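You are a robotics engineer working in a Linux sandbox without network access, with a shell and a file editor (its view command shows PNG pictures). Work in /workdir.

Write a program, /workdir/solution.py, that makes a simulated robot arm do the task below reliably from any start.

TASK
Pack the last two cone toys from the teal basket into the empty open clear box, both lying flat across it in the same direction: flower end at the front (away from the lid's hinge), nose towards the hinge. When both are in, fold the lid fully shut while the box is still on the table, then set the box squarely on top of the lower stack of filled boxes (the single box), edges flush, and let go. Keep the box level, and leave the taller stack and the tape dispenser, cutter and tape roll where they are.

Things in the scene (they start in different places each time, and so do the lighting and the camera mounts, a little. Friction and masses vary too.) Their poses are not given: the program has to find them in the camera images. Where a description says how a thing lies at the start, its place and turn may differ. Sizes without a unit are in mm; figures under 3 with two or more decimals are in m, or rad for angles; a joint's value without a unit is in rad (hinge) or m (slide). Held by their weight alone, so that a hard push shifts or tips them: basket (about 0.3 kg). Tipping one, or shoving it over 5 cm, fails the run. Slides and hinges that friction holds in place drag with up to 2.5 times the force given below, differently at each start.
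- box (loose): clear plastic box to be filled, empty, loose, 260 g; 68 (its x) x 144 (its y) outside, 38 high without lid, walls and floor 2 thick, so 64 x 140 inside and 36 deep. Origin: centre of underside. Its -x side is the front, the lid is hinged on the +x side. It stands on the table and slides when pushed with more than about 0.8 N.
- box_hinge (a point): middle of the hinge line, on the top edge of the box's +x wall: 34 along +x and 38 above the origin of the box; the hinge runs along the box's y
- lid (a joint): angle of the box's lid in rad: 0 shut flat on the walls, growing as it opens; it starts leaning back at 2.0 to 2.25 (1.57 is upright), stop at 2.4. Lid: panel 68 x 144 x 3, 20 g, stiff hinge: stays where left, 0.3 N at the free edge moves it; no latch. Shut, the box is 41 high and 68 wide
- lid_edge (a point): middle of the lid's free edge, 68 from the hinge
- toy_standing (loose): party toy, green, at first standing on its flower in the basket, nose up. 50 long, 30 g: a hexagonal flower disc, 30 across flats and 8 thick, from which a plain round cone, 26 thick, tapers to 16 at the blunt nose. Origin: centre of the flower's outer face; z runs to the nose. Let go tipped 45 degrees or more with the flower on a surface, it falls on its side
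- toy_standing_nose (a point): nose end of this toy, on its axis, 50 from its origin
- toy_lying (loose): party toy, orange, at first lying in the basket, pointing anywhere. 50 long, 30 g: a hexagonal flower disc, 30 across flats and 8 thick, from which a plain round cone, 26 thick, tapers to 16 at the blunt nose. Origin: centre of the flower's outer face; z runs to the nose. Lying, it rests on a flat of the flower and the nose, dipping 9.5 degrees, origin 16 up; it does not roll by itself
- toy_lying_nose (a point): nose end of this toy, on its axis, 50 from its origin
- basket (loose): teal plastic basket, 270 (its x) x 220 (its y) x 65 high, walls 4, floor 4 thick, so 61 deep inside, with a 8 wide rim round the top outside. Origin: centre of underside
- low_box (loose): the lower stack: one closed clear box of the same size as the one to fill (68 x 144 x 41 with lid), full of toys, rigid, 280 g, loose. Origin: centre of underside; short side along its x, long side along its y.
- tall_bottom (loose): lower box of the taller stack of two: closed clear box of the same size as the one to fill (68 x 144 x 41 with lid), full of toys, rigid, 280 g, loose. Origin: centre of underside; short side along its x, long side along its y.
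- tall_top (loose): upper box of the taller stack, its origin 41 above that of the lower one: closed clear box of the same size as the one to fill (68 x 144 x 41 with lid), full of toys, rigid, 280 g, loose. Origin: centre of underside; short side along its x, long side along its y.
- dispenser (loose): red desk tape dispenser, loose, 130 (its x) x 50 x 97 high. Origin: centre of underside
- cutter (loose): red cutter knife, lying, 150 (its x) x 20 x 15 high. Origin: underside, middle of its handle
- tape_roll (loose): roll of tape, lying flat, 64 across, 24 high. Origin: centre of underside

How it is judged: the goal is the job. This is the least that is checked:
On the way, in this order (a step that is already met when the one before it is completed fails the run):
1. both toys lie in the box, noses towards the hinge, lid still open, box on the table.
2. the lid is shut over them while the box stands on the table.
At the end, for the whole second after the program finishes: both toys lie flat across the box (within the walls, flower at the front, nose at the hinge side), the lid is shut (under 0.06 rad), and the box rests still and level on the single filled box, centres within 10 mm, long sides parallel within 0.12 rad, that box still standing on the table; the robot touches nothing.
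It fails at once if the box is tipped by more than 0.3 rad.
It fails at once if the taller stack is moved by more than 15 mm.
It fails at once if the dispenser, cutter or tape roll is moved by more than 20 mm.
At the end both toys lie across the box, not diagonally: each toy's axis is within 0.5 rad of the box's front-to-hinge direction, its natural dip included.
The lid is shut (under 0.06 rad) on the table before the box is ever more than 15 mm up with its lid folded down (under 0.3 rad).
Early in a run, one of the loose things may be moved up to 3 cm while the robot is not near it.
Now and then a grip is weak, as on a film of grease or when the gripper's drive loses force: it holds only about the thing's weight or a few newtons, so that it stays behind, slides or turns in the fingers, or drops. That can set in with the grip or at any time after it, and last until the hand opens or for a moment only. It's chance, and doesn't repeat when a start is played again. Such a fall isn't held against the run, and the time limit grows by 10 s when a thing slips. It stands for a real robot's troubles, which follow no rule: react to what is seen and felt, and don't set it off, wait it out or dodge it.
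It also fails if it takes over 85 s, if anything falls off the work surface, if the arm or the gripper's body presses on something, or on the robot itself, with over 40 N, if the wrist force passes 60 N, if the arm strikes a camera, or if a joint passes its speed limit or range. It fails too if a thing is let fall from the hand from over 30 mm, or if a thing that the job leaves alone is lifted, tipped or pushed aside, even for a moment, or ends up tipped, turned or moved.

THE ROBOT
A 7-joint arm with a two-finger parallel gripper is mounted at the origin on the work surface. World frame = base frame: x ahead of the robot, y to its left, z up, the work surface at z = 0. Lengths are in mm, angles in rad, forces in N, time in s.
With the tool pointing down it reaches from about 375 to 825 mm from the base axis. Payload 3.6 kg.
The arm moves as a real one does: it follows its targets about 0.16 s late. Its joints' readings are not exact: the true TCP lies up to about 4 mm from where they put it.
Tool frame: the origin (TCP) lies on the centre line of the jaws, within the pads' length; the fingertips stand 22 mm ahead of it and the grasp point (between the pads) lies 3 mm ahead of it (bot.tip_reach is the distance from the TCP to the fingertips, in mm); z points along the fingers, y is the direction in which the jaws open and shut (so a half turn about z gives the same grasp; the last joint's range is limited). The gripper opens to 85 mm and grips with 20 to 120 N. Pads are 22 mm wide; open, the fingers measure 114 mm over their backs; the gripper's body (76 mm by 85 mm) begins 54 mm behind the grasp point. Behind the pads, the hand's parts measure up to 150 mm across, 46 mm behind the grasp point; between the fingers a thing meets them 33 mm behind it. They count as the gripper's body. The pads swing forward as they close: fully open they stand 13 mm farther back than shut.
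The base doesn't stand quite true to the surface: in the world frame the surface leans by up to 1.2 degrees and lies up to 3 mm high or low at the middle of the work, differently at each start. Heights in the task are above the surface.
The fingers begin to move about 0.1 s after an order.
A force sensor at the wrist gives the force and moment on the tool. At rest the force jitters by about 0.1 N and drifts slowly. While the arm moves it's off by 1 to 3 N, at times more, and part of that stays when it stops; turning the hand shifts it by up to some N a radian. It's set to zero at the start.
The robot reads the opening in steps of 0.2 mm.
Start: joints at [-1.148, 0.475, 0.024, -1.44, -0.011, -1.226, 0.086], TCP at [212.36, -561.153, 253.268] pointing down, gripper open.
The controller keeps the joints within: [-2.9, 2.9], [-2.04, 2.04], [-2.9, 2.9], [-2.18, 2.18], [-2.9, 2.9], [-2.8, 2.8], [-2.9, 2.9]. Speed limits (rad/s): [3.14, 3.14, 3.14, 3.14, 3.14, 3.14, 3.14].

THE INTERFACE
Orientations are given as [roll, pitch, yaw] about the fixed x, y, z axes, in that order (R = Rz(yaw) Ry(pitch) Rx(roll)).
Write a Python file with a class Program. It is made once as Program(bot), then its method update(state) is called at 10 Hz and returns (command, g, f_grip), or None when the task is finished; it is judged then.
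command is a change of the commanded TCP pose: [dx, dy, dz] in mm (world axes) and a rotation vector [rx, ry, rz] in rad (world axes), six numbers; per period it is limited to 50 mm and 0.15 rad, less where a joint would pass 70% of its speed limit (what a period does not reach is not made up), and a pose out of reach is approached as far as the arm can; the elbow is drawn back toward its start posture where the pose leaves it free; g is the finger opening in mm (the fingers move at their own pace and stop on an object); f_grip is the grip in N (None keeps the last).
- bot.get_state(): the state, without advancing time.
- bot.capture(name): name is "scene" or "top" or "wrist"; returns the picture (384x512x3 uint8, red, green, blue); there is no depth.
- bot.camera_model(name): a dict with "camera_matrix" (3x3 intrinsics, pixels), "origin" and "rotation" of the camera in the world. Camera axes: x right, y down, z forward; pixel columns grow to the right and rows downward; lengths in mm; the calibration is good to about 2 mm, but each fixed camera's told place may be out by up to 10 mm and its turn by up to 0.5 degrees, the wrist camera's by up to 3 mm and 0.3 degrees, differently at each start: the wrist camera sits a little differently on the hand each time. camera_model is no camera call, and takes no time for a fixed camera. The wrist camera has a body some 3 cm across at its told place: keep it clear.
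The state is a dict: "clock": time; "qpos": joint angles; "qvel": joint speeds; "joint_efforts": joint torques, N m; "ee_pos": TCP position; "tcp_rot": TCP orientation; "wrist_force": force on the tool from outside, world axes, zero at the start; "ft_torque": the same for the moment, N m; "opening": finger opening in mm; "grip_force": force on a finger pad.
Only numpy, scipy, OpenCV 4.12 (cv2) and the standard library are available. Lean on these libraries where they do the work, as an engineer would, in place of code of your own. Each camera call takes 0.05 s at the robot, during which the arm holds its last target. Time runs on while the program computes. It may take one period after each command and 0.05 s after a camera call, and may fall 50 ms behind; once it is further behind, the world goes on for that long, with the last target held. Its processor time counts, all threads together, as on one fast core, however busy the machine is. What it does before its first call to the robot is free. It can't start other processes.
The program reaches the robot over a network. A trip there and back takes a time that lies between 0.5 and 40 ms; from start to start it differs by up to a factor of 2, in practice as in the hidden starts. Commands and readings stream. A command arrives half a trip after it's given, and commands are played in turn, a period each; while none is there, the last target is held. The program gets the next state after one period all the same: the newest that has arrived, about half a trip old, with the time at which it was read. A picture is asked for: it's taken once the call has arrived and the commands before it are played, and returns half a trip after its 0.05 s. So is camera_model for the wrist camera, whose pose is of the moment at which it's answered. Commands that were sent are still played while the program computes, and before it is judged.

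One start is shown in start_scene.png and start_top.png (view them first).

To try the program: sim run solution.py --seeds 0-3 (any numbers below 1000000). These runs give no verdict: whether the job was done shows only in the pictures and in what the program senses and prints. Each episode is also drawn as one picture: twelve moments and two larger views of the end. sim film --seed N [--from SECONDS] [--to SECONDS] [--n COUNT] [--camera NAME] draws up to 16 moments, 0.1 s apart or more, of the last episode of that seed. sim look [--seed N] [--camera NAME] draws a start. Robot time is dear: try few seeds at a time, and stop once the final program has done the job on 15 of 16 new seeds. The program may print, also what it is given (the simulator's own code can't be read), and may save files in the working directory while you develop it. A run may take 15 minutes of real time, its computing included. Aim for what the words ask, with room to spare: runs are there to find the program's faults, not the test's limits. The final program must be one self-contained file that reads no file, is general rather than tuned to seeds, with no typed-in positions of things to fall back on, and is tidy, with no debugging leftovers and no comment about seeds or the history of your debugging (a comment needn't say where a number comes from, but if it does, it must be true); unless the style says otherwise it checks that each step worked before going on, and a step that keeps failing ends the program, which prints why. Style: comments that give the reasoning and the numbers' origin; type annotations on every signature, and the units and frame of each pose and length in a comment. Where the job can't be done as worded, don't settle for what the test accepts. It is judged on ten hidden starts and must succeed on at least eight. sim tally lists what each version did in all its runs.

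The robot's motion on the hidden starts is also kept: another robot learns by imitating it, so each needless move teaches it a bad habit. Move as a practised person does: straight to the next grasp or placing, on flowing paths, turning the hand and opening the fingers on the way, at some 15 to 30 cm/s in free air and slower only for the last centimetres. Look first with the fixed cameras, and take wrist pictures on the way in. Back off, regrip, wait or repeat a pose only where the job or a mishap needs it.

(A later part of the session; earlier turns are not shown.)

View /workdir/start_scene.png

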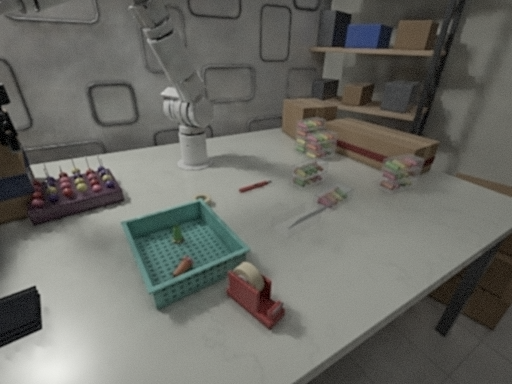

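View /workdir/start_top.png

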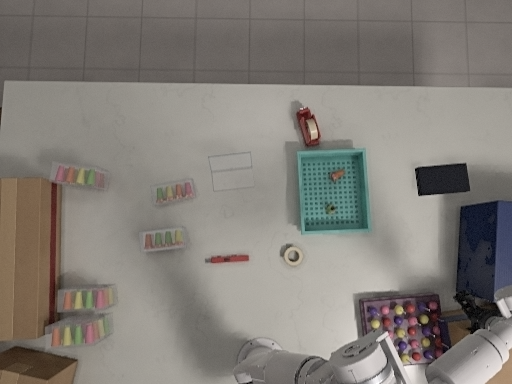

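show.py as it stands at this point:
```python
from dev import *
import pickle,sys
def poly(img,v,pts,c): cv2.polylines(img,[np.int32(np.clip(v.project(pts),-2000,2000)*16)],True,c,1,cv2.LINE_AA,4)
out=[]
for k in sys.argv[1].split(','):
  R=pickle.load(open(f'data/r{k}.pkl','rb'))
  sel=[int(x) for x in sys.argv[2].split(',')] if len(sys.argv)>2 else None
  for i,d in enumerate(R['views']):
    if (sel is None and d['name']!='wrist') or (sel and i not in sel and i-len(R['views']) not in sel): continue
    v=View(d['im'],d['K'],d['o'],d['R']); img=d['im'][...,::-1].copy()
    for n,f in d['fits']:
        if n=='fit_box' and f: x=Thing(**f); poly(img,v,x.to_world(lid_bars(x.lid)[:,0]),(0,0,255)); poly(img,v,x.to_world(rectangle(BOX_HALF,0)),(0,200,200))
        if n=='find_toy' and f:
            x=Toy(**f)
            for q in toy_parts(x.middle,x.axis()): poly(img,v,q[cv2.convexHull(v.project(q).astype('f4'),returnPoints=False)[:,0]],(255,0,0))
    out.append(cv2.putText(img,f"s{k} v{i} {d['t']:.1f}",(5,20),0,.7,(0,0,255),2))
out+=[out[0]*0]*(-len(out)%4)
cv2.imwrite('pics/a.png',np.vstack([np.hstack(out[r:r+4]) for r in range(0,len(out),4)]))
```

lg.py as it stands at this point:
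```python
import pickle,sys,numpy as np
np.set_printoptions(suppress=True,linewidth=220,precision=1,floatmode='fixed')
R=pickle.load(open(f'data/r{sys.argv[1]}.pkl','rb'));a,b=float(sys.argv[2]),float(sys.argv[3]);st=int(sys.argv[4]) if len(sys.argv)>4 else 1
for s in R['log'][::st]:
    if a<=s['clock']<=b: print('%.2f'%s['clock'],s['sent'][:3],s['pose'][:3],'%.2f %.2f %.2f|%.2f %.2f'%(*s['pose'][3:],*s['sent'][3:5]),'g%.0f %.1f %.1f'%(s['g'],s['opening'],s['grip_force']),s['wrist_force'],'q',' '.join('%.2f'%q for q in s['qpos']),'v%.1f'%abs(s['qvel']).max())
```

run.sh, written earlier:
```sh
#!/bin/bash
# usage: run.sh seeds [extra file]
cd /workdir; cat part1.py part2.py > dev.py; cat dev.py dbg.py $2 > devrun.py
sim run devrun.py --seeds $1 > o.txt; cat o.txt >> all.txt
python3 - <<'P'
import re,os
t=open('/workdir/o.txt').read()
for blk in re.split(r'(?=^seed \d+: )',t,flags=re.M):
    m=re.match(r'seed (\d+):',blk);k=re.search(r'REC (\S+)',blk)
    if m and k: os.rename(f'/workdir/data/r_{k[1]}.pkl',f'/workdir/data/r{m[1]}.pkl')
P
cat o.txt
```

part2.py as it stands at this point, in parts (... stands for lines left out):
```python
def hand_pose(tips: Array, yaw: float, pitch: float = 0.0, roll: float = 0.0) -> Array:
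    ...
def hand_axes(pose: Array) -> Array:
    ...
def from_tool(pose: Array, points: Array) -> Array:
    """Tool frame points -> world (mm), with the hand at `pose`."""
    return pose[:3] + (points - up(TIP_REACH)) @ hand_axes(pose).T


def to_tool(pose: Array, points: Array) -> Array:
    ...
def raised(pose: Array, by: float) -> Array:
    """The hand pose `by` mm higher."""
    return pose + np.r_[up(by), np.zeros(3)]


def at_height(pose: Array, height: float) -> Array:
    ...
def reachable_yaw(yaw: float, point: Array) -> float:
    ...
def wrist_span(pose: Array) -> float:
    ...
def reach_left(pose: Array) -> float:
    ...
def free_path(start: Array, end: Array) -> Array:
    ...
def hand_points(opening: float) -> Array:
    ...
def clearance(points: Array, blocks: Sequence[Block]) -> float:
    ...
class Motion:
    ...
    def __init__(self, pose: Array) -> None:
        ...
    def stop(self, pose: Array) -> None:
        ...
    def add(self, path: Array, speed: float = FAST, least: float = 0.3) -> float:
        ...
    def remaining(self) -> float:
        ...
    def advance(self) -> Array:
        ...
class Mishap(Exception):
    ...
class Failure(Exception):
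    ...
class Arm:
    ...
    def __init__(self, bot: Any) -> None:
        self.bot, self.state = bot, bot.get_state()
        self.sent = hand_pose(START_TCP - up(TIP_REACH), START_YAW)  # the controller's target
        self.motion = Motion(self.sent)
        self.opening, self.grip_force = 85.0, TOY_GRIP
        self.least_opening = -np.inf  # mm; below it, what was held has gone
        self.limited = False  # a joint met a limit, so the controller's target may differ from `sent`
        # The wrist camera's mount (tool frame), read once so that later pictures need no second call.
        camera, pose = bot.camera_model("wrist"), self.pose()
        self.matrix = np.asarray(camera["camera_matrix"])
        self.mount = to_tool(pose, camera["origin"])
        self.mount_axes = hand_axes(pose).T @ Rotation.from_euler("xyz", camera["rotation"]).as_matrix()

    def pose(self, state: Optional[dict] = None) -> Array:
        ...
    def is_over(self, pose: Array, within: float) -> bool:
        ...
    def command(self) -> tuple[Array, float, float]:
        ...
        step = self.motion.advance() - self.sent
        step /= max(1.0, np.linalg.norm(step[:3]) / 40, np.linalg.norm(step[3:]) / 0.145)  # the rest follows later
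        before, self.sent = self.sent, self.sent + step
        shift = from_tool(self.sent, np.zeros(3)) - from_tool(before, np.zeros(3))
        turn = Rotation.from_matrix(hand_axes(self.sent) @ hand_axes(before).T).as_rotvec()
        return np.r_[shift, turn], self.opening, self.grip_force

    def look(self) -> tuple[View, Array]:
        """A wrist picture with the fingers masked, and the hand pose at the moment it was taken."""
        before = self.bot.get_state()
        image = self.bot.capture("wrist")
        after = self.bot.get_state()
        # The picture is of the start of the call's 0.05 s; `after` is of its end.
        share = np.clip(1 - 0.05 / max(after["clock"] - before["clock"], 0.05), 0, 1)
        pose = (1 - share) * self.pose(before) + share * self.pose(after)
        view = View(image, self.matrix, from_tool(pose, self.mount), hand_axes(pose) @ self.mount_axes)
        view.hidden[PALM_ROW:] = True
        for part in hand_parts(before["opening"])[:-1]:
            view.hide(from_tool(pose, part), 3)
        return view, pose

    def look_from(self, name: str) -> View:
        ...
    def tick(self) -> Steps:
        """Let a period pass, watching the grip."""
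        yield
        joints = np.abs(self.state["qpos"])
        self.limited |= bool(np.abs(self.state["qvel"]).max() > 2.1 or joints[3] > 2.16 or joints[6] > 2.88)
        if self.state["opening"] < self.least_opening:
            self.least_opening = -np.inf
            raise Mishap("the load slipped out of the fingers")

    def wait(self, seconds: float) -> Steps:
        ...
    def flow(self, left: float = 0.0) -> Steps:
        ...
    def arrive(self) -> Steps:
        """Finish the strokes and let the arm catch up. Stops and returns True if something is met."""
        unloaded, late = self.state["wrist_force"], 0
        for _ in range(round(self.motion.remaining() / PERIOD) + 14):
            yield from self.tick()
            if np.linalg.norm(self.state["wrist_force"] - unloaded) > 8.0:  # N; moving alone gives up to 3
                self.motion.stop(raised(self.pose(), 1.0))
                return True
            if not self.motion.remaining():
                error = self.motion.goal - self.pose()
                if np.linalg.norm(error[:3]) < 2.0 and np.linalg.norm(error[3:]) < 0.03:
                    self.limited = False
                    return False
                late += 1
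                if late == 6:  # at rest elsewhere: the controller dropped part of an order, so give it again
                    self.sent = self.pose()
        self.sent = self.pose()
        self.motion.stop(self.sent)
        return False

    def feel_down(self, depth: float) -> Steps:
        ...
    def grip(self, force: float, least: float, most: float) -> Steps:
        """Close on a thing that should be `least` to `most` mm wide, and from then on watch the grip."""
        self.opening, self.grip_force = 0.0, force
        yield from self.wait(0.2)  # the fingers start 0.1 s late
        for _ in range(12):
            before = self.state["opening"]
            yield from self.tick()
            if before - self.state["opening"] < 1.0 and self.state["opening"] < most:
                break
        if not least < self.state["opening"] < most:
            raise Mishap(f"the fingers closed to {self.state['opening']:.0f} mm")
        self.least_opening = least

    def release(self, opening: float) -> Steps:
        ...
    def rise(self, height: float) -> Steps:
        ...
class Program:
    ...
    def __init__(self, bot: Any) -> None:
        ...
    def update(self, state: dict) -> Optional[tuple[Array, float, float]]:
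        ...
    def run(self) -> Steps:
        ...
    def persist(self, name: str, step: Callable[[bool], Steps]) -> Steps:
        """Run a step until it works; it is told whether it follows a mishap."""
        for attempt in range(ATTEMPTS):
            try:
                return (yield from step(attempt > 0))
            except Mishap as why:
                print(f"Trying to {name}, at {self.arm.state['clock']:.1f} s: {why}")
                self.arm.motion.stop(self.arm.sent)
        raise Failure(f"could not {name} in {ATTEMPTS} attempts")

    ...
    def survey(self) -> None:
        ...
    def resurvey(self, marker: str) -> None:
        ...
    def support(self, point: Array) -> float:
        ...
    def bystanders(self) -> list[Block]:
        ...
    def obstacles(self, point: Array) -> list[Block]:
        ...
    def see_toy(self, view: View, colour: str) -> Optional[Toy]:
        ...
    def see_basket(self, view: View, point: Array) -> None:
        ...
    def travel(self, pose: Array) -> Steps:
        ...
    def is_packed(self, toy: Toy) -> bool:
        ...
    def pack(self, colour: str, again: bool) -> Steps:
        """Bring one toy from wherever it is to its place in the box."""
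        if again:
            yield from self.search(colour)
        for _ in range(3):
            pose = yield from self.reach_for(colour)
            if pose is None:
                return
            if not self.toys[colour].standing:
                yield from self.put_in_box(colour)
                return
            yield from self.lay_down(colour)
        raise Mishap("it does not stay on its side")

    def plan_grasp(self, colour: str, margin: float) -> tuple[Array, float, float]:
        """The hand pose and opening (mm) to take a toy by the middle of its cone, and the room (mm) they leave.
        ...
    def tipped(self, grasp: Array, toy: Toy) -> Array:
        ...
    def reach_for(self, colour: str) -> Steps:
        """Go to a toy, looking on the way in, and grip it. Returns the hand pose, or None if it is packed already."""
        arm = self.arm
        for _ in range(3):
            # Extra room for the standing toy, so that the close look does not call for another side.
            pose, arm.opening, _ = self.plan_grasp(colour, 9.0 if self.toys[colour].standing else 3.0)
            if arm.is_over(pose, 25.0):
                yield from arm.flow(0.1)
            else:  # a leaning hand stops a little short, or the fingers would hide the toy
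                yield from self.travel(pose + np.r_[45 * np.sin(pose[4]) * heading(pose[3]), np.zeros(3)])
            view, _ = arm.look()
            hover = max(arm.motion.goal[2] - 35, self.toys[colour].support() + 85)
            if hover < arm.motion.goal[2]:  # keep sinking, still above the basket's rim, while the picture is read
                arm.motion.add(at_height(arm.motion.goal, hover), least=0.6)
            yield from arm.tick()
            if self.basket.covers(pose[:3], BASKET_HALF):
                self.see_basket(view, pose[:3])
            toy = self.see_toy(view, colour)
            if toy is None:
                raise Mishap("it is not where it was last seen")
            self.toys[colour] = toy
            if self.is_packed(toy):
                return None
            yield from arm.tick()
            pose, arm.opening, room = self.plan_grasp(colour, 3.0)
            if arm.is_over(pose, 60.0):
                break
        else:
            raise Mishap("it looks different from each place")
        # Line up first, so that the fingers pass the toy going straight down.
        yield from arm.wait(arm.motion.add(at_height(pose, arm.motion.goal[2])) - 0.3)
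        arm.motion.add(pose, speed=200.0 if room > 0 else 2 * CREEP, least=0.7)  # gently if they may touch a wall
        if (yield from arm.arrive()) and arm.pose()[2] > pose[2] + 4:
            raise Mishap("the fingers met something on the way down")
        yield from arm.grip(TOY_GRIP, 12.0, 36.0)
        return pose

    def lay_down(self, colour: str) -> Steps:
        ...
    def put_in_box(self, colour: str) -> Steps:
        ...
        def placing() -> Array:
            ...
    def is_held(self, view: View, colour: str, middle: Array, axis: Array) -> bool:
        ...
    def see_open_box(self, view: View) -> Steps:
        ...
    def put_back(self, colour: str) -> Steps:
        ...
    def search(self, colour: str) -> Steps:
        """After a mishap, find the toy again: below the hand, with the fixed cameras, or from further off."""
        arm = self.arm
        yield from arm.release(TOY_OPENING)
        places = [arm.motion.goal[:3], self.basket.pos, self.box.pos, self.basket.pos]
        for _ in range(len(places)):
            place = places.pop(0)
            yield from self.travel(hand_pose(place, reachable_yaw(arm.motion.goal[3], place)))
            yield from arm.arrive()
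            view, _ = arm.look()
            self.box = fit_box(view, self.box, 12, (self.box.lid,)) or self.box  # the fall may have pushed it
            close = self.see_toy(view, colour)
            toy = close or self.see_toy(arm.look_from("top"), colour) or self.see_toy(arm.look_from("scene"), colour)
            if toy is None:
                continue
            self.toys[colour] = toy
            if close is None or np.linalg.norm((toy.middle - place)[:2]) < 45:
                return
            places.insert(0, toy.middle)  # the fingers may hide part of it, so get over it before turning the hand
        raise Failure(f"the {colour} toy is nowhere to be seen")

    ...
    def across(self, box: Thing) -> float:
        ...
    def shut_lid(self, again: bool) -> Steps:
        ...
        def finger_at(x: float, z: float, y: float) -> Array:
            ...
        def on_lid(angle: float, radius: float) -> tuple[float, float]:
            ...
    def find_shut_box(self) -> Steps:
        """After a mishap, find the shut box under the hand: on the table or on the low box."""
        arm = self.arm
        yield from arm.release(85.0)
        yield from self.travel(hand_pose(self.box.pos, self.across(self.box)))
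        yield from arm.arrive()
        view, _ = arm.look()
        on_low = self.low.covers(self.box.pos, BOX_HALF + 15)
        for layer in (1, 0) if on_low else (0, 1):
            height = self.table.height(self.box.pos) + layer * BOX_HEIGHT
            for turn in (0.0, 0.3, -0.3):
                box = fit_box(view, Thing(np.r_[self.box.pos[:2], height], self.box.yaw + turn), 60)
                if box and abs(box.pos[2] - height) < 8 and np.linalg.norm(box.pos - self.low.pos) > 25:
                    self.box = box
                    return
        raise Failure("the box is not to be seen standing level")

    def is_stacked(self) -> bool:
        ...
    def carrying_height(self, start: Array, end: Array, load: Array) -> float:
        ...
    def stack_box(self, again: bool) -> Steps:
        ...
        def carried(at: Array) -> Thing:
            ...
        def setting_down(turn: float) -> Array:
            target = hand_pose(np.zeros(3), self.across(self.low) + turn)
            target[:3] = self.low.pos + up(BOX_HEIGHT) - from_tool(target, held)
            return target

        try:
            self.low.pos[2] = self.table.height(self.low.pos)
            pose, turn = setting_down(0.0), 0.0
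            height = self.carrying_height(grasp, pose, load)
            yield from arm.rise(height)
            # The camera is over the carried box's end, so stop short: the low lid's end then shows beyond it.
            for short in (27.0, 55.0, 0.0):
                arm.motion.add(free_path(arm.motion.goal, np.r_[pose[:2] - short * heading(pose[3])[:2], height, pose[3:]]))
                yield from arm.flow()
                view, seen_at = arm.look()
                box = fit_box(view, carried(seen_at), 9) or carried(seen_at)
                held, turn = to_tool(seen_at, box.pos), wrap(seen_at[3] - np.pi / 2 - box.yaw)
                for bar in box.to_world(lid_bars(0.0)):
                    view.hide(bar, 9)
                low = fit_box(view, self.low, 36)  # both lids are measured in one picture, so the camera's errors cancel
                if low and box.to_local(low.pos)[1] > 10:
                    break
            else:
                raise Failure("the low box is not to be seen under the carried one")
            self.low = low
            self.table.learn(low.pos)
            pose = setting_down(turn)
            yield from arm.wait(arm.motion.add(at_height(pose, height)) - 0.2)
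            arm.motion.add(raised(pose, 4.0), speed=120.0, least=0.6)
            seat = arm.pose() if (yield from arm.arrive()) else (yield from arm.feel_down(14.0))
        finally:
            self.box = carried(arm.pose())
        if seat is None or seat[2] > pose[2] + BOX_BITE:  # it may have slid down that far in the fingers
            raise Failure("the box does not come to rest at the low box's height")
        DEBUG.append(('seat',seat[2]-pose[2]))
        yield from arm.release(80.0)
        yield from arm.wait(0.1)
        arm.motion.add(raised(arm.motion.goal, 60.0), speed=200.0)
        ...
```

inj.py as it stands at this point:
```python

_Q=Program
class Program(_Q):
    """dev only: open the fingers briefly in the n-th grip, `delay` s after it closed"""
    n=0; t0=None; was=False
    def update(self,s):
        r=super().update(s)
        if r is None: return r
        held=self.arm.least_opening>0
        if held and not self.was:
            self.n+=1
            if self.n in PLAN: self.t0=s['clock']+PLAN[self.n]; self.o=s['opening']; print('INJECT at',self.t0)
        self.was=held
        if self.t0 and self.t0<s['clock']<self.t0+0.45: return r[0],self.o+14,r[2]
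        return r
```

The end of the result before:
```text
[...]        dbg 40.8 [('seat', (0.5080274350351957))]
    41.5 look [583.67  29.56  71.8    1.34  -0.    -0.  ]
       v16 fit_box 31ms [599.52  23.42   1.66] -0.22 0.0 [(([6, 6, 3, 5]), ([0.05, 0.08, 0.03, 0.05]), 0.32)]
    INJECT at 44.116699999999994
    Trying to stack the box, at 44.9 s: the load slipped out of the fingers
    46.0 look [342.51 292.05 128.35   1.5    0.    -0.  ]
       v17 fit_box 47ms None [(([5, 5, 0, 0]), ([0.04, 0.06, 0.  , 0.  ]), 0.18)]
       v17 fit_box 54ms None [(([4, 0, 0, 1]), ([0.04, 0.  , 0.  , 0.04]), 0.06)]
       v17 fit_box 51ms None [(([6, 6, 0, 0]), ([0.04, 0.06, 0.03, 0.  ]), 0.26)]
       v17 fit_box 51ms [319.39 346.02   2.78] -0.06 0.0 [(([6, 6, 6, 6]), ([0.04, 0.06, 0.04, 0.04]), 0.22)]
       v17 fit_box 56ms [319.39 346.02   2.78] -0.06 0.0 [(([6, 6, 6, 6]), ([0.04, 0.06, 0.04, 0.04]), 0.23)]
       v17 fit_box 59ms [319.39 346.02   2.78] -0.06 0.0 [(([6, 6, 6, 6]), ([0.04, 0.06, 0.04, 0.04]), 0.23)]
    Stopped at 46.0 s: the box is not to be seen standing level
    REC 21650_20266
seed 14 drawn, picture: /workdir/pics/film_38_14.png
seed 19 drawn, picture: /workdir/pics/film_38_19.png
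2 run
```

```bash
cd /workdir; python3 show.py 19 4,17,-2,-1; python3 lg.py 19 43 46 | cut -c1-120;  python3 lg.py 14 43.8 45 | cut -c1-120
```

View /workdir/pics/a.png

```text
43.02 [599.5  23.4  43.1] [599.1  23.4  20.7] 1.35 0.00 -0.00|1.35 0.00 g0 67.0 49.5 [1.6 0.7 5.3] q 0.09 0.70 0.04 -1.6
43.12 [599.5  23.4  61.3] [596.6  23.2  21.2] 1.35 0.00 0.01|1.35 0.00 g0 67.0 48.3 [-0.6 -0.0 -5.6] q 0.09 0.70 0.04 -1
43.22 [599.1  23.9  76.2] [594.6  23.0  30.3] 1.35 0.00 0.01|1.35 0.00 g0 67.0 48.3 [-0.3 -0.3 -4.9] q 0.09 0.69 0.04 -1
43.32 [595.5  27.6  83.3] [598.5  23.3  47.2] 1.35 0.00 0.00|1.35 0.00 g0 67.0 48.3 [ 0.2  0.4 -3.1] q 0.09 0.67 0.03 -1
43.42 [586.6  36.9  84.2] [598.7  23.6  63.4] 1.35 0.00 0.00|1.35 0.00 g0 67.0 48.3 [-0.4  0.1 -3.0] q 0.09 0.65 0.03 -1
43.52 [571.8  52.2  84.2] [597.1  24.9  75.4] 1.35 0.00 0.00|1.36 0.00 g0 67.0 48.3 [-0.5 -0.4 -3.6] q 0.10 0.63 0.03 -1
43.62 [552.7  72.1  84.2] [593.7  27.3  82.5] 1.34 -0.00 -0.00|1.38 0.00 g0 67.0 48.4 [ 1.5 -1.3 -3.0] q 0.10 0.61 0.03 
43.72 [531.8  93.7  84.2] [581.2  38.2  84.0] 1.35 0.00 -0.00|1.39 0.00 g0 67.0 48.4 [-0.3 -2.1 -3.3] q 0.13 0.59 0.02 -
43.82 [511.0 115.4  84.2] [565.3  59.6  84.3] 1.37 -0.00 -0.00|1.40 0.00 g0 67.0 48.3 [-0.1 -0.2 -3.3] q 0.17 0.57 0.02 
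43.92 [490.2 137.0  84.2] [546.4  80.6  84.5] 1.38 -0.00 -0.00|1.42 0.00 g0 67.0 48.3 [-1.1 -0.0 -4.2] q 0.21 0.55 0.02 
44.02 [469.4 158.6  84.2] [526.2 102.0  84.7] 1.39 -0.00 -0.00|1.43 0.00 g0 67.0 48.3 [-0.1 -0.5 -3.8] q 0.26 0.52 0.02 
44.12 [448.5 180.3  84.2] [505.5 123.9  84.8] 1.40 -0.00 -0.00|1.44 0.00 g0 67.0 48.3 [ 0.0 -0.2 -4.1] q 0.32 0.50 0.01 
44.22 [427.7 201.9  84.2] [484.5 146.4  84.9] 1.42 -0.00 -0.00|1.46 0.00 g0 67.0 48.3 [ 0.6  0.9 -3.7] q 0.37 0.47 0.01 
44.32 [406.9 223.5  84.2] [463.6 169.2  85.3] 1.43 -0.00 -0.00|1.47 0.00 g0 77.3 0.0 [1.1 0.9 0.1] q 0.43 0.45 0.01 -1.9
44.42 [386.1 245.2  84.2] [442.6 191.2  85.4] 1.45 -0.00 -0.00|1.48 0.00 g0 81.0 0.0 [-0.1 -0.6 -0.4] q 0.49 0.44 0.01 -
44.52 [365.2 266.8  84.2] [421.6 212.5  85.5] 1.46 -0.00 -0.00|1.50 0.00 g0 81.0 0.0 [-0.2  0.7 -0.1] q 0.56 0.42 0.01 -
44.62 [346.1 286.7  84.2] [400.9 233.4  85.5] 1.47 -0.00 -0.00|1.51 0.00 g0 81.0 0.0 [-0.7 -0.6 -0.5] q 0.62 0.41 0.01 -
44.72 [331.3 302.0  84.2] [379.9 254.9  85.5] 1.48 -0.00 -0.00|1.52 0.00 g0 81.0 0.0 [-1.1  0.5  0.3] q 0.68 0.40 0.01 -
44.82 [322.4 311.3  84.2] [359.8 275.5  85.5] 1.50 -0.00 -0.00|1.52 0.00 g0 70.9 0.0 [ 0.2 -0.8  0.0] q 0.74 0.39 0.02 -
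44.92 [322.4 311.3  84.2] [342.5 293.1  85.5] 1.51 -0.00 -0.00|1.52 0.00 g85 56.4 0.0 [0.0 0.3 0.2] q 0.79 0.39 0.02 -2.
45.02 [322.4 311.3  84.2] [329.9 305.7  85.5] 1.52 -0.00 -0.00|1.52 0.00 g85 41.3 0.0 [-0.8  0.7  0.4] q 0.83 0.39 0.02 
45.12 [322.4 311.3  84.2] [323.8 311.5  85.3] 1.52 -0.00 -0.00|1.52 0.00 g85 49.4 0.0 [-0.9 -0.0 -0.3] q 0.85 0.39 0.02 
45.22 [322.4 311.3  85.2] [322.6 312.5  85.3] 1.52 -0.00 -0.00|1.52 0.00 g85 64.0 0.0 [ 0.1  0.2 -0.3] q 0.86 0.39 0.02 
45.32 [322.4 311.3  92.7] [322.7 311.9  85.5] 1.52 -0.00 -0.00|1.52 0.00 g85 77.7 0.0 [ 0.3  0.2 -0.3] q 0.86 0.39 0.01 
45.42 [322.4 311.3 106.7] [322.6 311.3  85.6] 1.52 -0.00 -0.00|1.52 0.00 g85 84.9 0.0 [ 0.5  0.5 -0.2] q 0.86 0.39 0.01 
45.52 [323.9 310.0 120.7] [321.1 308.6  87.7] 1.52 0.01 0.00|1.52 0.00 g85 84.9 0.0 [-1.1 -0.4 -1.3] q 0.87 0.38 0.00 -2
45.62 [332.5 302.3 128.2] [323.1 308.1  97.6] 1.52 0.00 0.00|1.52 0.00 g85 84.9 0.0 [-0.2 -0.4 -0.9] q 0.86 0.37 -0.00 -
45.72 [341.1 294.5 129.2] [325.2 307.7 110.5] 1.52 0.00 0.00|1.51 0.00 g85 84.9 0.0 [-0.5  0.2 -0.2] q 0.86 0.35 -0.00 -
45.82 [342.5 293.2 129.2] [326.9 307.2 121.0] 1.52 0.00 0.00|1.51 0.00 g85 84.9 0.0 [-1.4  1.1  0.1] q 0.87 0.33 -0.01 -
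45.92 [342.5 293.2 129.2] [334.6 300.5 126.4] 1.52 0.00 -0.00|1.51 0.00 g85 84.9 0.0 [-0.4  0.4 -0.1] q 0.85 0.33 -0.02 
43.83 [626.9 107.8  19.6] [627.3 107.8  20.4] 1.86 0.00 -0.00|1.86 0.00 g0 84.9 0.0 [ 0.3  0.0 -0.4] q 0.20 0.75 0.07 -1
43.93 [626.9 107.8  19.6] [627.2 107.8  20.0] 1.86 0.00 -0.00|1.86 0.00 g0 84.9 0.0 [ 0.1  0.1 -0.3] q 0.20 0.75 0.07 -1
44.03 [626.9 107.8  19.6] [626.9 107.8  19.8] 1.86 0.00 -0.00|1.86 0.00 g0 75.1 0.0 [-0.1  0.1 -0.3] q 0.20 0.75 0.07 -1
44.13 [626.9 107.8  19.6] [626.5 107.6  20.1] 1.86 0.00 0.00|1.86 0.00 g0 67.0 50.0 [0.9 0.3 8.0] q 0.20 0.75 0.07 -1.55
44.23 [626.9 107.8  20.6] [626.5 107.6  20.1] 1.86 0.00 0.00|1.86 0.00 g0 67.0 50.7 [ 1.1  1.4 10.4] q 0.20 0.75 0.07 -1
44.33 [626.9 107.8  28.6] [626.4 107.7  19.7] 1.86 0.00 0.00|1.86 0.00 g0 67.5 22.0 [ 0.7  0.3 -0.6] q 0.20 0.75 0.06 -1
44.43 [626.9 107.8  46.4] [626.2 107.7  19.6] 1.86 0.00 0.00|1.86 0.00 g0 67.7 12.2 [ 1.1  0.4 -1.0] q 0.20 0.75 0.06 -1
44.53 [626.9 107.8  71.2] [624.0 107.3  20.7] 1.86 -0.00 0.01|1.86 0.00 g0 67.7 10.9 [-0.2  0.3 -2.8] q 0.20 0.75 0.06 -
44.63 [626.6 108.4  95.9] [623.4 107.1  32.7] 1.86 -0.00 0.01|1.86 0.00 g0 67.7 6.0 [-0.7 -0.2 -1.6] q 0.20 0.74 0.06 -1
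44.73 [626.6 108.4  95.9] [625.6 107.4  53.5] 1.86 -0.00 0.01|1.86 0.00 g85 56.6 0.0 [ 0.4  0.4 -0.7] q 0.20 0.71 0.06 -
44.83 [626.6 108.4  95.9] [626.3 107.4  76.4] 1.86 0.00 0.00|1.86 0.00 g85 41.4 0.0 [-0.2 -0.8  1.3] q 0.20 0.68 0.06 -1
44.93 [626.6 108.4  95.9] [626.6 107.9  89.2] 1.86 0.00 0.00|1.86 0.00 g85 49.6 0.0 [-0.2  0.7  1.2] q 0.20 0.67 0.06 -1
```

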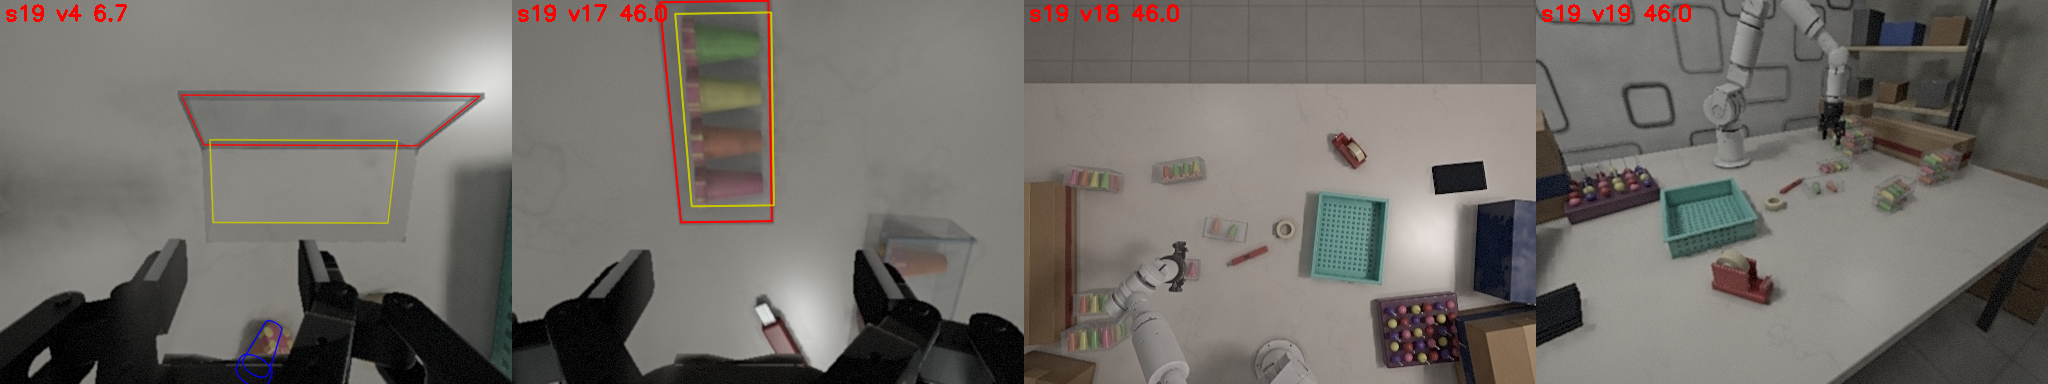

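```bash
cd /workdir; python3 - <<'P'
s=open('part2.py').read()
def rep(a,b):
    global s
    assert s.count(a)==1,(s.count(a),a)
    s=s.replace(a,b)
rep('''        self.limited = False  # a joint''','''        self.felt, self.last_held = False, self.sent  # whether the pads feel a load; the hand pose when they last did
        self.limited = False  # a joint''')
rep('''        if self.state["opening"] < self.least_opening:
''','''        if self.felt:  # up to one period after: a dropped load flies on about that far
            self.last_held = self.pose()
        self.felt = self.state["grip_force"] > 0.5
        if self.state["opening"] < self.least_opening:
''')
rep('''        self.opening, self.grip_force = 0.0, force
''','''        self.opening, self.grip_force, self.last_held = 0.0, force, self.pose()
''')
rep('''        """After a mishap, find the toy again: below the hand, with the fixed cameras, or from further off."""''',
'''        """After a mishap, find the toy again, beginning where it was last known to be."""''')
rep("places = [arm.motion.goal[:3], self.basket.pos,","places = [self.toys[colour].middle, self.basket.pos,")
rep('''        for _ in range(3):
            pose = yield from self.reach_for(colour)
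            if pose is None:
                return
            if not self.toys[colour].standing:
                yield from self.put_in_box(colour)
                return
            yield from self.lay_down(colour)
''','''        for _ in range(3):
            if not (yield from self.reach_for(colour)):
                return
            try:
                if not self.toys[colour].standing:
                    yield from self.put_in_box(colour)
                    return
                yield from self.lay_down(colour)
            except Mishap:
                self.toys[colour].middle[:2] = self.arm.last_held[:2]
                raise
''')
rep("Returns the hand pose, or None if it is packed already.","Returns False if it is packed already.")
rep('''            if self.is_packed(toy):
                return None
''','''            if self.is_packed(toy):
                return False
''')
rep('''36.0)
        return pose
''','''36.0)
        return True
''')
rep("            self.box = carried(arm.pose())\n","            self.box = carried(arm.last_held)\n")
a=s.index('        """After a mishap, find the shut box'); b=s.index('        raise Failure("the box is not to be seen standing')
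s=s[:a]+'''        """After a mishap, find the shut box again, on the table or on the low box."""
        arm, place = self.arm, self.box.pos
        yield from arm.release(85.0)
        for _ in range(2):
            yield from self.travel(hand_pose(place, self.across(self.box)))
            yield from arm.arrive()
            view, _ = arm.look()
            for layer in (1, 0) if self.low.covers(place, BOX_HALF + 15) else (0, 1):
                height = self.table.height(place) + layer * BOX_HEIGHT
                for turn in (0.0, 0.3, -0.3):
                    box = fit_box(view, Thing(np.r_[place[:2], height], self.box.yaw + turn), 60)
                    if box and abs(box.pos[2] - height) < 8 and all(
                            np.linalg.norm(box.pos - other) > 25 for other in (self.low.pos, self.tall.pos + up(BOX_HEIGHT))):
                        self.box = box
                        return
            toy = self.see_toy(view, "orange") or self.see_toy(arm.look_from("top"), "orange")  # it shows through the lid
            if toy is None:
                break
            place = toy.middle
'''+s[b:]
open('part2.py','w').write(s)
P
(echo; echo "PLAN={1:2.7,5:1.2}"; cat inj.py) > i1.py; ./run.sh 28,35 i1.py | cut -c1-200 | grep -v "basket_floor\|'basket'"
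```

```text
seed 28: ran (37.04 s, 0.28 s of it while the program computed)
  peaks (forces smoothed over 0.04 s; joint_speed as a share of its limit): {'wrist_N': 13.07, 'joint_speed': 0.48}
  printed:
       v0 find_toy 8ms [ 468.38 -218.47   15.87] 1.99 0.0 []
       v0 find_toy 4ms [ 373.02 -227.5    15.87] 1.63 1.0 []
    3.0 look [ 457.1  -237.62  132.83    1.84    0.     -0.  ]
       v2 find_toy 41ms [ 469.39 -226.08   18.15] 1.98 0.0 [([13.9, 218.0, 440.4], 0.33)]
    INJECT at 7.4833
    7.4 look [548.96  18.27 127.71  -0.27  -0.     0.  ]
       v3 fit_box 78ms [530.86  -9.72   4.76] -0.43 2.11 [(([6, 6, 6, 4]), ([0.06, 0.06, 0.02, 0.04]), 0.17)]
       dbg 7.5 [('held', (0.89))]
    Trying to pack the orange toy, at 8.2 s: the load slipped out of the fingers
    9.8 look [553.87  32.63 129.86  -0.42  -0.     0.  ]
       v4 fit_box 15ms [530.89 -10.11   5.14] -0.43 2.11 [(([6, 6, 6, 3]), ([0.06, 0.06, 0.02, 0.04]), 0.17)]
       v4 find_toy 27ms [544.81  26.96  19.02] -0.24 0.0 [([13.4, 210.6, 372.7], 0.45)]
    9.8 look [554.21  31.87 130.1   -0.43  -0.     0.  ]
       v5 find_toy 62ms [544.64  26.95  19.02] -0.23 0.0 [([14.6, 209.6, 366.8], 0.49)]
       dbg 10.1 [('tight', 7.209558456532648)]
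    12.2 look [ 399.7  -193.21  127.91   -2.26   -0.46   -0.01]
       v6 find_toy 59ms [ 373.6  -237.74   29.73] 0.0 1.0 [([333.2, 272.6, 43.8], 0.7)]
    17.7 look [ 394.91 -240.53   56.64   -2.42    0.05   -0.  ]
       v7 find_toy 45ms [ 388.02 -244.95   16.99] -2.44 0.0 [([35.8, 370.7, 488.7], 0.59)]
       v8 find_toy 8ms [535.54  37.72  19.02] -0.26 0.0 []
    21.7 look [507.45 -53.79 129.04  -0.58  -0.     0.  ]
       v9 fit_box 70ms [530.6  -10.79   4.87] -0.43 2.12 [(([6, 6, 6, 6]), ([0.06, 0.04, 0.02, 0.05]), 0.1)]
       dbg 21.8 [('held', (0.96))]
    24.0 look [518.1  -39.53  92.83  -0.43   0.    -0.  ]
       v10 find_toy 43ms [517.21 -38.05  18.52] -0.42 0.0 [([7.3, 250.8, 418.3], 0.24)]
       v10 fit_box 19ms [531.29 -10.48   5.59] -0.43 2.11 [(([6, 5, 6, 6]), ([0.06, 0.04, 0.02, 0.06]), 0.09)]
       v10 find_toy 48ms [544.6   26.17  18.52] -0.23 0.0 [([9.1, 128.2, 339.6], 0.29)]
       dbg 28.4 [('seat', (0.9783756413321001))]
    29.1 look [515.63  -1.74  72.93   1.15  -0.    -0.  ]
       v11 fit_box 20ms [528.37  -8.17   2.7 ] -0.42 0.0 [(([6, 6, 5, 5]), ([0.06, 0.06, 0.03, 0.05]), 0.25)]
    32.4 look [489.68 261.83  86.95   1.9   -0.    -0.  ]
       v12 fit_box 33ms [488.88 261.72  67.76] 0.33 0.0 [(([2, 5, 2, 0]), ([0.07, 0.07, 0.05, 0.  ]), 0.34)]
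       v12 fit_box 39ms [478.14 294.05   4.28] 0.34 0.0 [(([2, 6, 6, 5]), ([0.04, 0.05, 0.04, 0.02]), 0.15)]
       dbg 34.4 [('seat', (-0.7389546766093531))]
    35.5 look [478.77 294.29 122.07   1.91   0.     0.  ]
       v13 fit_box 35ms [477.75 294.36  44.05] 0.34 0.0 [(([6, 6, 4, 6]), ([0.05, 0.08, 0.03, 0.05]), 0.44)]
    Done at 35.5 s
    REC 21699_20454
seed 35: stopped at 7.27 s: the force at the wrist passed 60 N (7.27 s, 0.3 s of it while the program computed)
  peaks (forces smoothed over 0.04 s; joint_speed as a share of its limit): {'wrist_N': 62.41, 'joint_speed': 0.45}
  printed:
       v0 find_toy 7ms [ 358.71 -304.82   15.87] -2.21 0.0 []
       v0 find_toy 4ms [ 473.7  -314.35   15.87] -2.39 1.0 []
    1.8 look [ 347.97 -329.47  138.91   -2.1     0.      0.  ]
       v2 find_toy 43ms [ 359.4  -303.     14.04] -2.15 0.0 [([12.7, 199.0, 332.7], 0.42)]
    INJECT at 6.4
    6.1 look [566.84  61.07 126.15  -0.32  -0.     0.  ]
       v3 fit_box 72ms [577.08  53.14   2.1 ] -0.19 2.16 [(([6, 6, 6, 6]), ([0.06, 0.06, 0.02, 0.06]), 0.14)]
       dbg 6.3 [('held', (0.9))]
    Trying to pack the orange toy, at 7.2 s: the load slipped out of the fingers
seed 28 drawn, picture: /workdir/pics/film_40_28.png
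seed 35 drawn, picture: /workdir/pics/film_40_35.png
2 run
```

```bash
cd /workdir; sim film --seed 35 --from 6.3 --to 7.3 --n 11 --camera wrist; python3 lg.py 28 7.3 9.0 | cut -c1-120
```

```text
picture: /workdir/pics/part_3_35.png
7.38 [553.3  33.0 126.2] [548.5  16.7 127.7] -0.26 -0.00 0.00|-0.42 -0.00 g0 21.6 24.3 [-0.7  0.6  0.3] q 0.31 0.55 -0.2
7.55 [552.7  32.2 126.2] [552.2  29.0 127.7] -0.37 -0.00 0.00|-0.42 -0.00 g0 21.6 24.3 [-0.4  0.0 -0.1] q 0.33 0.56 -0.2
7.65 [548.5  25.4 125.8] [553.1  31.5 127.8] -0.40 -0.00 0.00|-0.42 -0.00 g0 21.6 24.3 [-0.6  0.2 -0.0] q 0.34 0.56 -0.2
7.75 [544.3  18.6 122.2] [553.3  31.7 127.6] -0.41 -0.00 0.00|-0.42 -0.00 g0 32.4 0.0 [-0.5 -0.1  0.2] q 0.34 0.56 -0.29
7.85 [543.6  17.5 113.4] [551.9  30.0 125.8] -0.42 -0.00 0.00|-0.43 -0.00 g0 35.7 0.0 [-0.2  0.9  0.3] q 0.33 0.56 -0.28
7.95 [543.6  17.5  98.9] [547.9  23.7 122.9] -0.42 0.00 -0.00|-0.43 -0.00 g0 35.7 0.0 [-0.7  0.0  0.9] q 0.32 0.56 -0.28
8.05 [543.6  17.5  80.0] [545.5  18.2 117.7] -0.43 -0.00 0.00|-0.43 -0.00 g0 35.7 0.0 [-1.0  0.1  0.3] q 0.30 0.56 -0.27
8.15 [543.6  17.5  59.5] [545.3  13.9 109.1] -0.43 -0.00 0.00|-0.43 -0.00 g0 24.8 0.0 [-0.8 -1.5  0.9] q 0.29 0.56 -0.26
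8.25 [543.6  17.5  59.5] [545.2  14.8  93.6] -0.43 -0.00 0.00|-0.43 -0.00 g50 9.8 0.0 [-0.0  0.1  0.8] q 0.28 0.58 -0.25
8.35 [543.6  17.5  59.5] [544.7  15.8  75.5] -0.43 -0.00 0.00|-0.43 -0.00 g50 0.0 0.0 [-0.7  0.9 -1.6] q 0.27 0.60 -0.23
8.45 [543.6  17.5  59.5] [544.1  15.8  65.3] -0.43 -0.00 0.00|-0.43 -0.00 g50 10.9 0.0 [ 0.2 -0.5 -0.3] q 0.27 0.62 -0.2
8.55 [543.6  17.5  60.5] [544.1  15.3  61.9] -0.43 -0.00 0.00|-0.43 -0.00 g50 25.9 0.0 [ 0.0 -0.5  0.1] q 0.26 0.62 -0.2
8.65 [543.6  17.5  68.2] [544.0  16.1  60.7] -0.43 -0.00 0.00|-0.43 -0.00 g50 40.7 0.0 [-0.3 -0.1  0.1] q 0.26 0.62 -0.2
8.75 [543.6  17.5  84.5] [543.7  16.6  59.9] -0.43 -0.00 -0.00|-0.43 -0.00 g50 50.0 0.0 [-0.4 -0.1  0.2] q 0.26 0.62 -0.
8.85 [543.6  17.5 104.5] [542.2  16.9  62.0] -0.43 0.00 -0.00|-0.43 -0.00 g50 50.0 0.0 [ 0.0  0.4 -0.9] q 0.25 0.62 -0.2
8.95 [544.3  18.5 120.7] [539.7  16.9  72.6] -0.43 0.01 -0.01|-0.43 -0.00 g50 50.0 0.0 [-1.1 -0.0 -0.6] q 0.25 0.60 -0.2
```

View /workdir/pics/part_3_35.png

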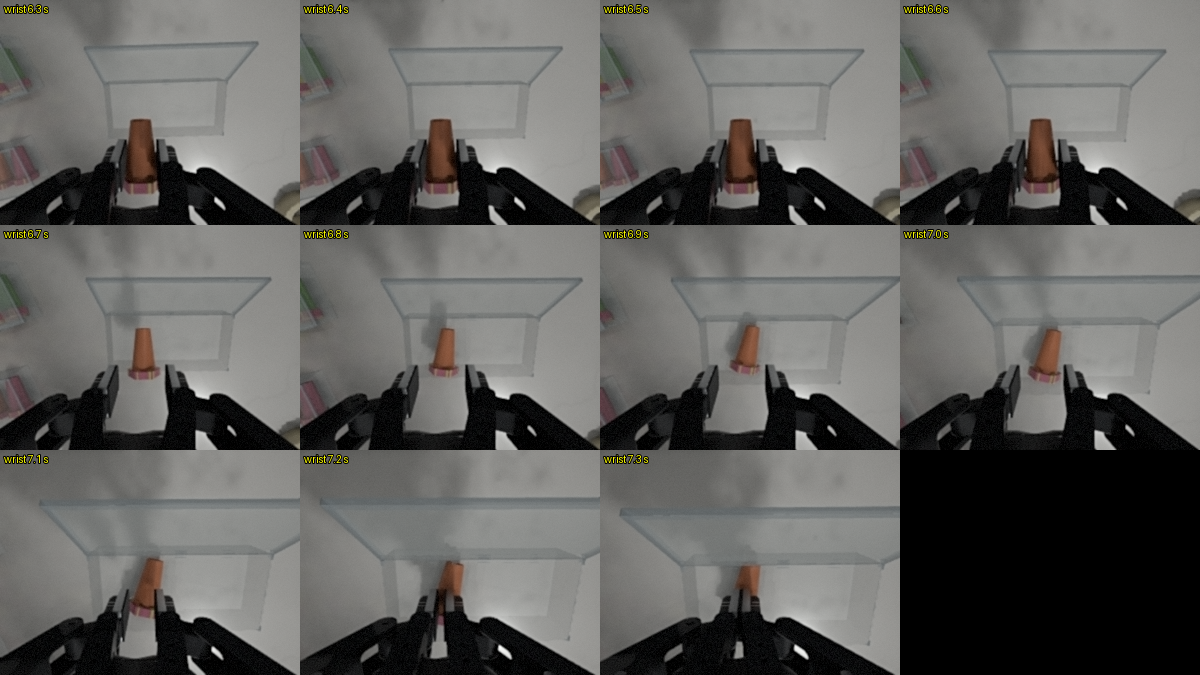

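```bash
cd /workdir; python3 - <<'P'
s=open('part2.py').read()
def rep(a,b):
    global s
    assert s.count(a)==1,(s.count(a),a)
    s=s.replace(a,b)
rep('''                self.arm.motion.stop(self.arm.sent)
''','''                self.arm.halt()
''')
rep('''    def look(self)''','''    def halt(self) -> None:
        """Drop all strokes and take back what is left of a descent: a dropped load may lie under the fingers."""
        self.motion.stop(at_height(self.sent, max(self.sent[2], self.pose()[2])))

    def look(self)''')
open('part2.py','w').write(s)
s=open('inj.py').read()
rep("if self.t0 and self.t0<s['clock']<self.t0+0.45: return r[0],self.o+14,r[2]",
"""if self.t0 and self.t0<s['clock'] and held:
            if s['opening']>self.o+4: self.arm.least_opening=np.inf; self.t0=None; return r
            return r[0],self.o+12,r[2]""")
open('inj.py','w').write(s)
P
(echo; echo "PLAN={1:3.0,4:1.2,5:1.2}"; cat inj.py) > i1.py; ./run.sh 35,38 i1.py | cut -c1-200 | grep -v "basket_floor\|'basket'"
```

```text
seed 35: ran (42.21 s, 0.26 s of it while the program computed)
  peaks (forces smoothed over 0.04 s; joint_speed as a share of its limit): {'wrist_N': 14.15, 'joint_speed': 0.5}
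  printed:
       v0 find_toy 10ms [ 358.71 -304.82   15.87] -2.21 0.0 []
       v0 find_toy 7ms [ 473.7  -314.35   15.87] -2.39 1.0 []
    1.8 look [ 347.97 -329.5   138.89   -2.1     0.      0.  ]
       v2 find_toy 35ms [ 359.32 -303.16   14.42] -2.15 0.0 [([12.0, 198.1, 330.2], 0.39)]
    INJECT at 6.6583000000000006
    6.1 look [566.85  61.07 126.24  -0.32  -0.     0.  ]
       v3 fit_box 71ms [577.08  53.15   2.08] -0.2 2.16 [(([6, 6, 6, 6]), ([0.06, 0.06, 0.02, 0.06]), 0.14)]
       dbg 6.2 [('held', (0.9))]
    Trying to pack the orange toy, at 7.0 s: the load slipped out of the fingers
    8.2 look [584.51  83.08 126.21  -0.19   0.    -0.  ]
       v4 fit_box 20ms [577.76  53.18   1.41] -0.19 2.15 [(([6, 6, 6, 6]), ([0.05, 0.06, 0.02, 0.05]), 0.13)]
       v4 find_toy 39ms [582.59  83.27  15.28] -0.17 0.0 [([10.0, 193.5, 376.5], 0.26)]
    8.2 look [584.5   83.06 126.64  -0.2    0.    -0.  ]
       v5 find_toy 51ms [582.49  83.25  15.28] -0.16 0.0 [([10.1, 194.4, 370.2], 0.29)]
    10.6 look [ 462.99 -291.23  124.35   -0.02   -0.46   -0.  ]
       v6 find_toy 36ms [ 475.8  -316.1    26.65] 0.0 1.0 [([179.4, 146.3, 44.8], 0.76)]
    15.9 look [ 460.55 -308.44   54.24    0.01    0.05   -0.  ]
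       v7 find_toy 60ms [ 468.09 -301.39   13.95] -0.05 0.0 [([38.6, 383.1, 512.8], 0.41)]
       v8 find_toy 4ms [582.33  85.92  15.28] -0.17 0.0 []
    19.6 look [561.47  -7.39 127.74  -0.18  -0.     0.  ]
       v9 fit_box 71ms [576.64  51.59   2.68] -0.19 2.15 [(([6, 5, 6, 6]), ([0.06, 0.04, 0.02, 0.05]), 0.12)]
       dbg 19.8 [('held', (0.87))]
    22.0 look [569.59  22.33  89.83  -0.19   0.01   0.  ]
       v10 find_toy 43ms [572.11  21.07  16.31] -0.17 0.0 [([16.0, 242.5, 415.8], 0.44)]
       v10 fit_box 23ms [577.98  53.29   2.87] -0.19 2.15 [(([6, 5, 6, 6]), ([0.06, 0.05, 0.02, 0.06]), 0.14)]
       v10 find_toy 35ms [582.66  83.01  16.31] -0.14 0.0 [([14.8, 146.7, 345.8], 0.26)]
       dbg 26.3 [('seat', (1.8989825034006884))]
    27.0 look [561.6   57.19  71.76   1.38  -0.    -0.  ]
       v11 fit_box 39ms [580.86  51.66   0.54] -0.19 0.0 [(([6, 6, 3, 4]), ([0.07, 0.06, 0.03, 0.05]), 0.24)]
    INJECT at 29.4417
    Trying to stack the box, at 29.8 s: the load slipped out of the fingers
    31.5 look [550.23 239.83 129.67   1.57  -0.    -0.  ]
       v12 fit_box 59ms [545.4  233.94  45.38] 0.14 0.0 [(([3, 0, 2, 5]), ([0.05, 0.01, 0.04, 0.03]), 0.67)]
    INJECT at 34.2083
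    33.8 look [541.93 283.56  87.36   1.63  -0.    -0.01]
       v13 fit_box 44ms None [(([2, 3, 1, 0]), ([0.05, 0.01, 0.01, 0.  ]), 0.23)]
       v13 fit_box 36ms [541.44 319.19   3.7 ] 0.05 0.0 [(([6, 6, 6, 2]), ([0.05, 0.05, 0.05, 0.02]), 0.23)]
    Trying to stack the box, at 34.6 s: the load slipped out of the fingers
    35.7 look [540.43 320.66 128.25   1.62  -0.     0.  ]
       v14 fit_box 55ms [540.45 293.05  40.82] -0.05 0.0 [(([6, 6, 6, 0]), ([0.06, 0.06, 0.04, 0.01]), 0.26)]
    37.9 look [541.43 293.34  78.31   1.57  -0.     0.  ]
       v15 fit_box 35ms [542.28 293.92  67.07] 0.0 0.0 [(([2, 6, 2, 0]), ([0.06, 0.07, 0.04, 0.  ]), 0.38)]
       v15 fit_box 27ms [547.59 342.54   3.56] -0.06 0.0 [(([6, 0, 6, 5]), ([0.05, 0.  , 0.05, 0.02]), 0.1)]
       dbg 39.6 [('seat', (2.4048642702027365))]
    40.7 look [546.4  341.97 116.73   1.51   0.     0.  ]
       v16 fit_box 37ms [547.24 342.26  45.9 ] -0.06 0.0 [(([6, 6, 4, 5]), ([0.06, 0.08, 0.03, 0.05]), 0.52)]
    Done at 40.7 s
    REC 21435_20844
seed 38: ran (55.58 s, 0.28 s of it while the program computed)
  peaks (forces smoothed over 0.04 s; joint_speed as a share of its limit): {'wrist_N': 12.06, 'joint_speed': 0.51}
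  printed:
       v0 find_toy 8ms [ 368.09 -380.68   15.87] -2.74 0.0 []
       v0 find_toy 3ms [ 512.05 -387.46   15.87] 2.61 1.0 []
    1.9 look [ 356.54 -399.24  137.88   -2.59    0.      0.01]
       v2 find_toy 47ms [ 359.98 -387.35   23.85] -2.7 0.0 [([9.9, 201.9, 369.5], 0.16)]
    INJECT at 6.6167
    6.1 look [622.97 -38.57 129.19  -0.54  -0.01  -0.  ]
       v3 fit_box 54ms [649.19 -59.3    7.53] -0.39 2.09 [(([6, 6, 6, 6]), ([0.06, 0.05, 0.01, 0.05]), 0.24)]
       dbg 6.3 [('held', (0.89))]
    Trying to pack the orange toy, at 7.0 s: the load slipped out of the fingers
    8.0 look [659.53 -36.85 131.28  -0.39  -0.    -0.  ]
       v4 fit_box 27ms [649.26 -58.52   6.36] -0.4 2.1 [(([6, 6, 3, 6]), ([0.05, 0.04, 0.01, 0.04]), 0.22)]
       v4 find_toy 43ms [665.85 -28.88  20.24] -0.73 0.0 [([9.4, 194.4, 376.8], 0.31)]
    8.0 look [659.3  -37.35 131.58  -0.39  -0.    -0.  ]
       v5 find_toy 60ms [665.92 -28.95  20.24] -0.74 0.0 [([9.8, 198.6, 384.0], 0.33)]
    11.3 look [662.57 -30.94 130.21  -0.57  -0.     0.07]
       v6 fit_box 52ms [649.55 -58.06   6.48] -0.4 2.09 [(([6, 6, 5, 6]), ([0.05, 0.04, 0.01, 0.05]), 0.18)]
       dbg 11.5 [('held', (0.95))]
    13.7 look [660.44 -31.08  93.39  -0.4    0.    -0.  ]
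       v7 find_toy 68ms [660.26 -33.34  20.5 ] -0.37 0.0 [([10.7, 241.9, 396.0], 0.24)]
       dbg 13.8 [('tight', 7.14399656315252)]
    15.4 look [ 517.99 -343.26  136.37   -1.14   -0.46    0.01]
       v8 find_toy 51ms [ 501.89 -395.07   35.97] 0.0 1.0 [([240.3, 308.8, 46.5], 0.71)]
    20.9 look [ 484.15 -391.76   61.96   -1.19    0.05   -0.  ]
       v9 find_toy 55ms [ 483.39 -399.94   23.84] -1.17 0.0 [([52.7, 395.8, 495.0], 0.79)]
       v10 find_toy 7ms [664.49 -23.91  20.5 ] -0.36 0.0 []
    INJECT at 23.7667
    Trying to pack the green toy, at 24.1 s: the load slipped out of the fingers
    25.2 look [ 546.6  -275.34  133.63   -0.69   -0.     -0.  ]
       v11 fit_box 44ms None [(([0, 0, 0, 1]), ([0.  , 0.  , 0.  , 0.03]), 0.0)]
       v11 find_toy 60ms [ 495.67 -162.39   19.44] 0.63 0.0 [([16.9, 217.0, 197.4], 0.43)]
    26.4 look [ 496.93 -161.96  131.78   -0.68    0.     -0.  ]
       v12 fit_box 31ms None [(([0, 0, 2, 2]), ([0.  , 0.  , 0.02, 0.05]), 0.03)]
       v12 find_toy 36ms [ 494.83 -161.85   19.4 ] 0.67 0.0 [([6.9, 158.5, 474.1], 0.25)]
    27.7 look [ 494.83 -163.3   132.38    0.52   -0.     -0.  ]
       v13 find_toy 34ms [ 496.3  -163.79   19.41] 0.67 0.0 [([8.1, 200.5, 376.6], 0.24)]
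       v14 find_toy 3ms [664.83 -23.91  20.5 ] -0.35 0.0 []
    INJECT at 30.7833
    Trying to pack the green toy, at 31.1 s: the load slipped out of the fingers
    32.1 look [ 583.34 -116.27  131.65   -0.31    0.     -0.  ]
       v15 fit_box 27ms [649.71 -58.29   3.77] -0.38 2.1 [(([1, 2, 5, 6]), ([0.06, 0.04, 0.01, 0.05]), 0.26)]
       v15 find_toy 50ms [514.6  -74.77  19.24] 2.95 0.0 [([19.2, 205.2, 193.0], 0.6)]
    33.1 look [515.32 -74.14 132.49  -0.31   0.    -0.  ]
       v16 fit_box 18ms None [(([0, 0, 0, 0]), ([0., 0., 0., 0.]), 0.0)]
       v16 find_toy 57ms [513.66 -74.41  19.23] 2.95 0.0 [([15.1, 183.7, 355.6], 0.37)]
    35.7 look [513.97 -76.98 132.29   2.61   0.    -0.  ]
       v17 find_toy 50ms [516.3 -73.   19.2] 2.95 0.0 [([7.9, 189.8, 359.9], 0.28)]
       v18 find_toy 7ms [665.35 -24.31  17.65] -0.34 0.0 []
    40.7 look [633.23 -85.1  133.47  -0.23  -0.     0.  ]
       v19 fit_box 81ms [649.19 -57.98   6.07] -0.38 2.1 [(([6, 6, 3, 6]), ([0.05, 0.04, 0.01, 0.05]), 0.17)]
       dbg 40.9 [('held', (0.91))]
    43.1 look [637.35 -85.97  95.24  -0.38   0.    -0.  ]
       v20 find_toy 47ms [634.2  -85.73  20.07] -0.29 0.0 [([6.3, 254.2, 396.5], 0.21)]
       v20 fit_box 29ms [650.15 -58.33   7.02] -0.39 2.09 [(([6, 5, 2, 6]), ([0.05, 0.04, 0.01, 0.05]), 0.18)]
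       v20 find_toy 43ms [659.52 -33.04  20.07] -0.36 0.0 [([11.9, 145.6, 308.3], 0.22)]
       dbg 47.4 [('seat', (-0.3526872604205451))]
    48.1 look [635.33 -47.56  73.82   1.18  -0.    -0.  ]
       v21 fit_box 39ms [652.34 -60.37   6.27] -0.39 0.0 [(([6, 6, 3, 4]), ([0.06, 0.05, 0.03, 0.04]), 0.27)]
    51.2 look [617.85 145.39  85.94   1.62  -0.    -0.  ]
       v22 fit_box 30ms [618.85 145.78  66.82] 0.05 0.0 [(([4, 4, 2, 0]), ([0.06, 0.06, 0.03, 0.  ]), 0.56)]
       v22 fit_box 39ms [618.38 176.29   2.33] 0.05 0.0 [(([2, 6, 6, 0]), ([0.04, 0.04, 0.04, 0.01]), 0.11)]
       dbg 53.0 [('seat', (0.08054149208876993))]
    54.1 look [617.4  176.21 120.96   1.62   0.     0.  ]
       v23 fit_box 40ms [618.37 176.71  44.55] 0.05 0.0 [(([6, 6, 6, 6]), ([0.04, 0.06, 0.03, 0.04]), 0.4)]
    Done at 54.1 s
    REC 21446_20883
seed 35 drawn, picture: /workdir/pics/film_42_35.png
seed 38 drawn, picture: /workdir/pics/film_42_38.png
2 run
```

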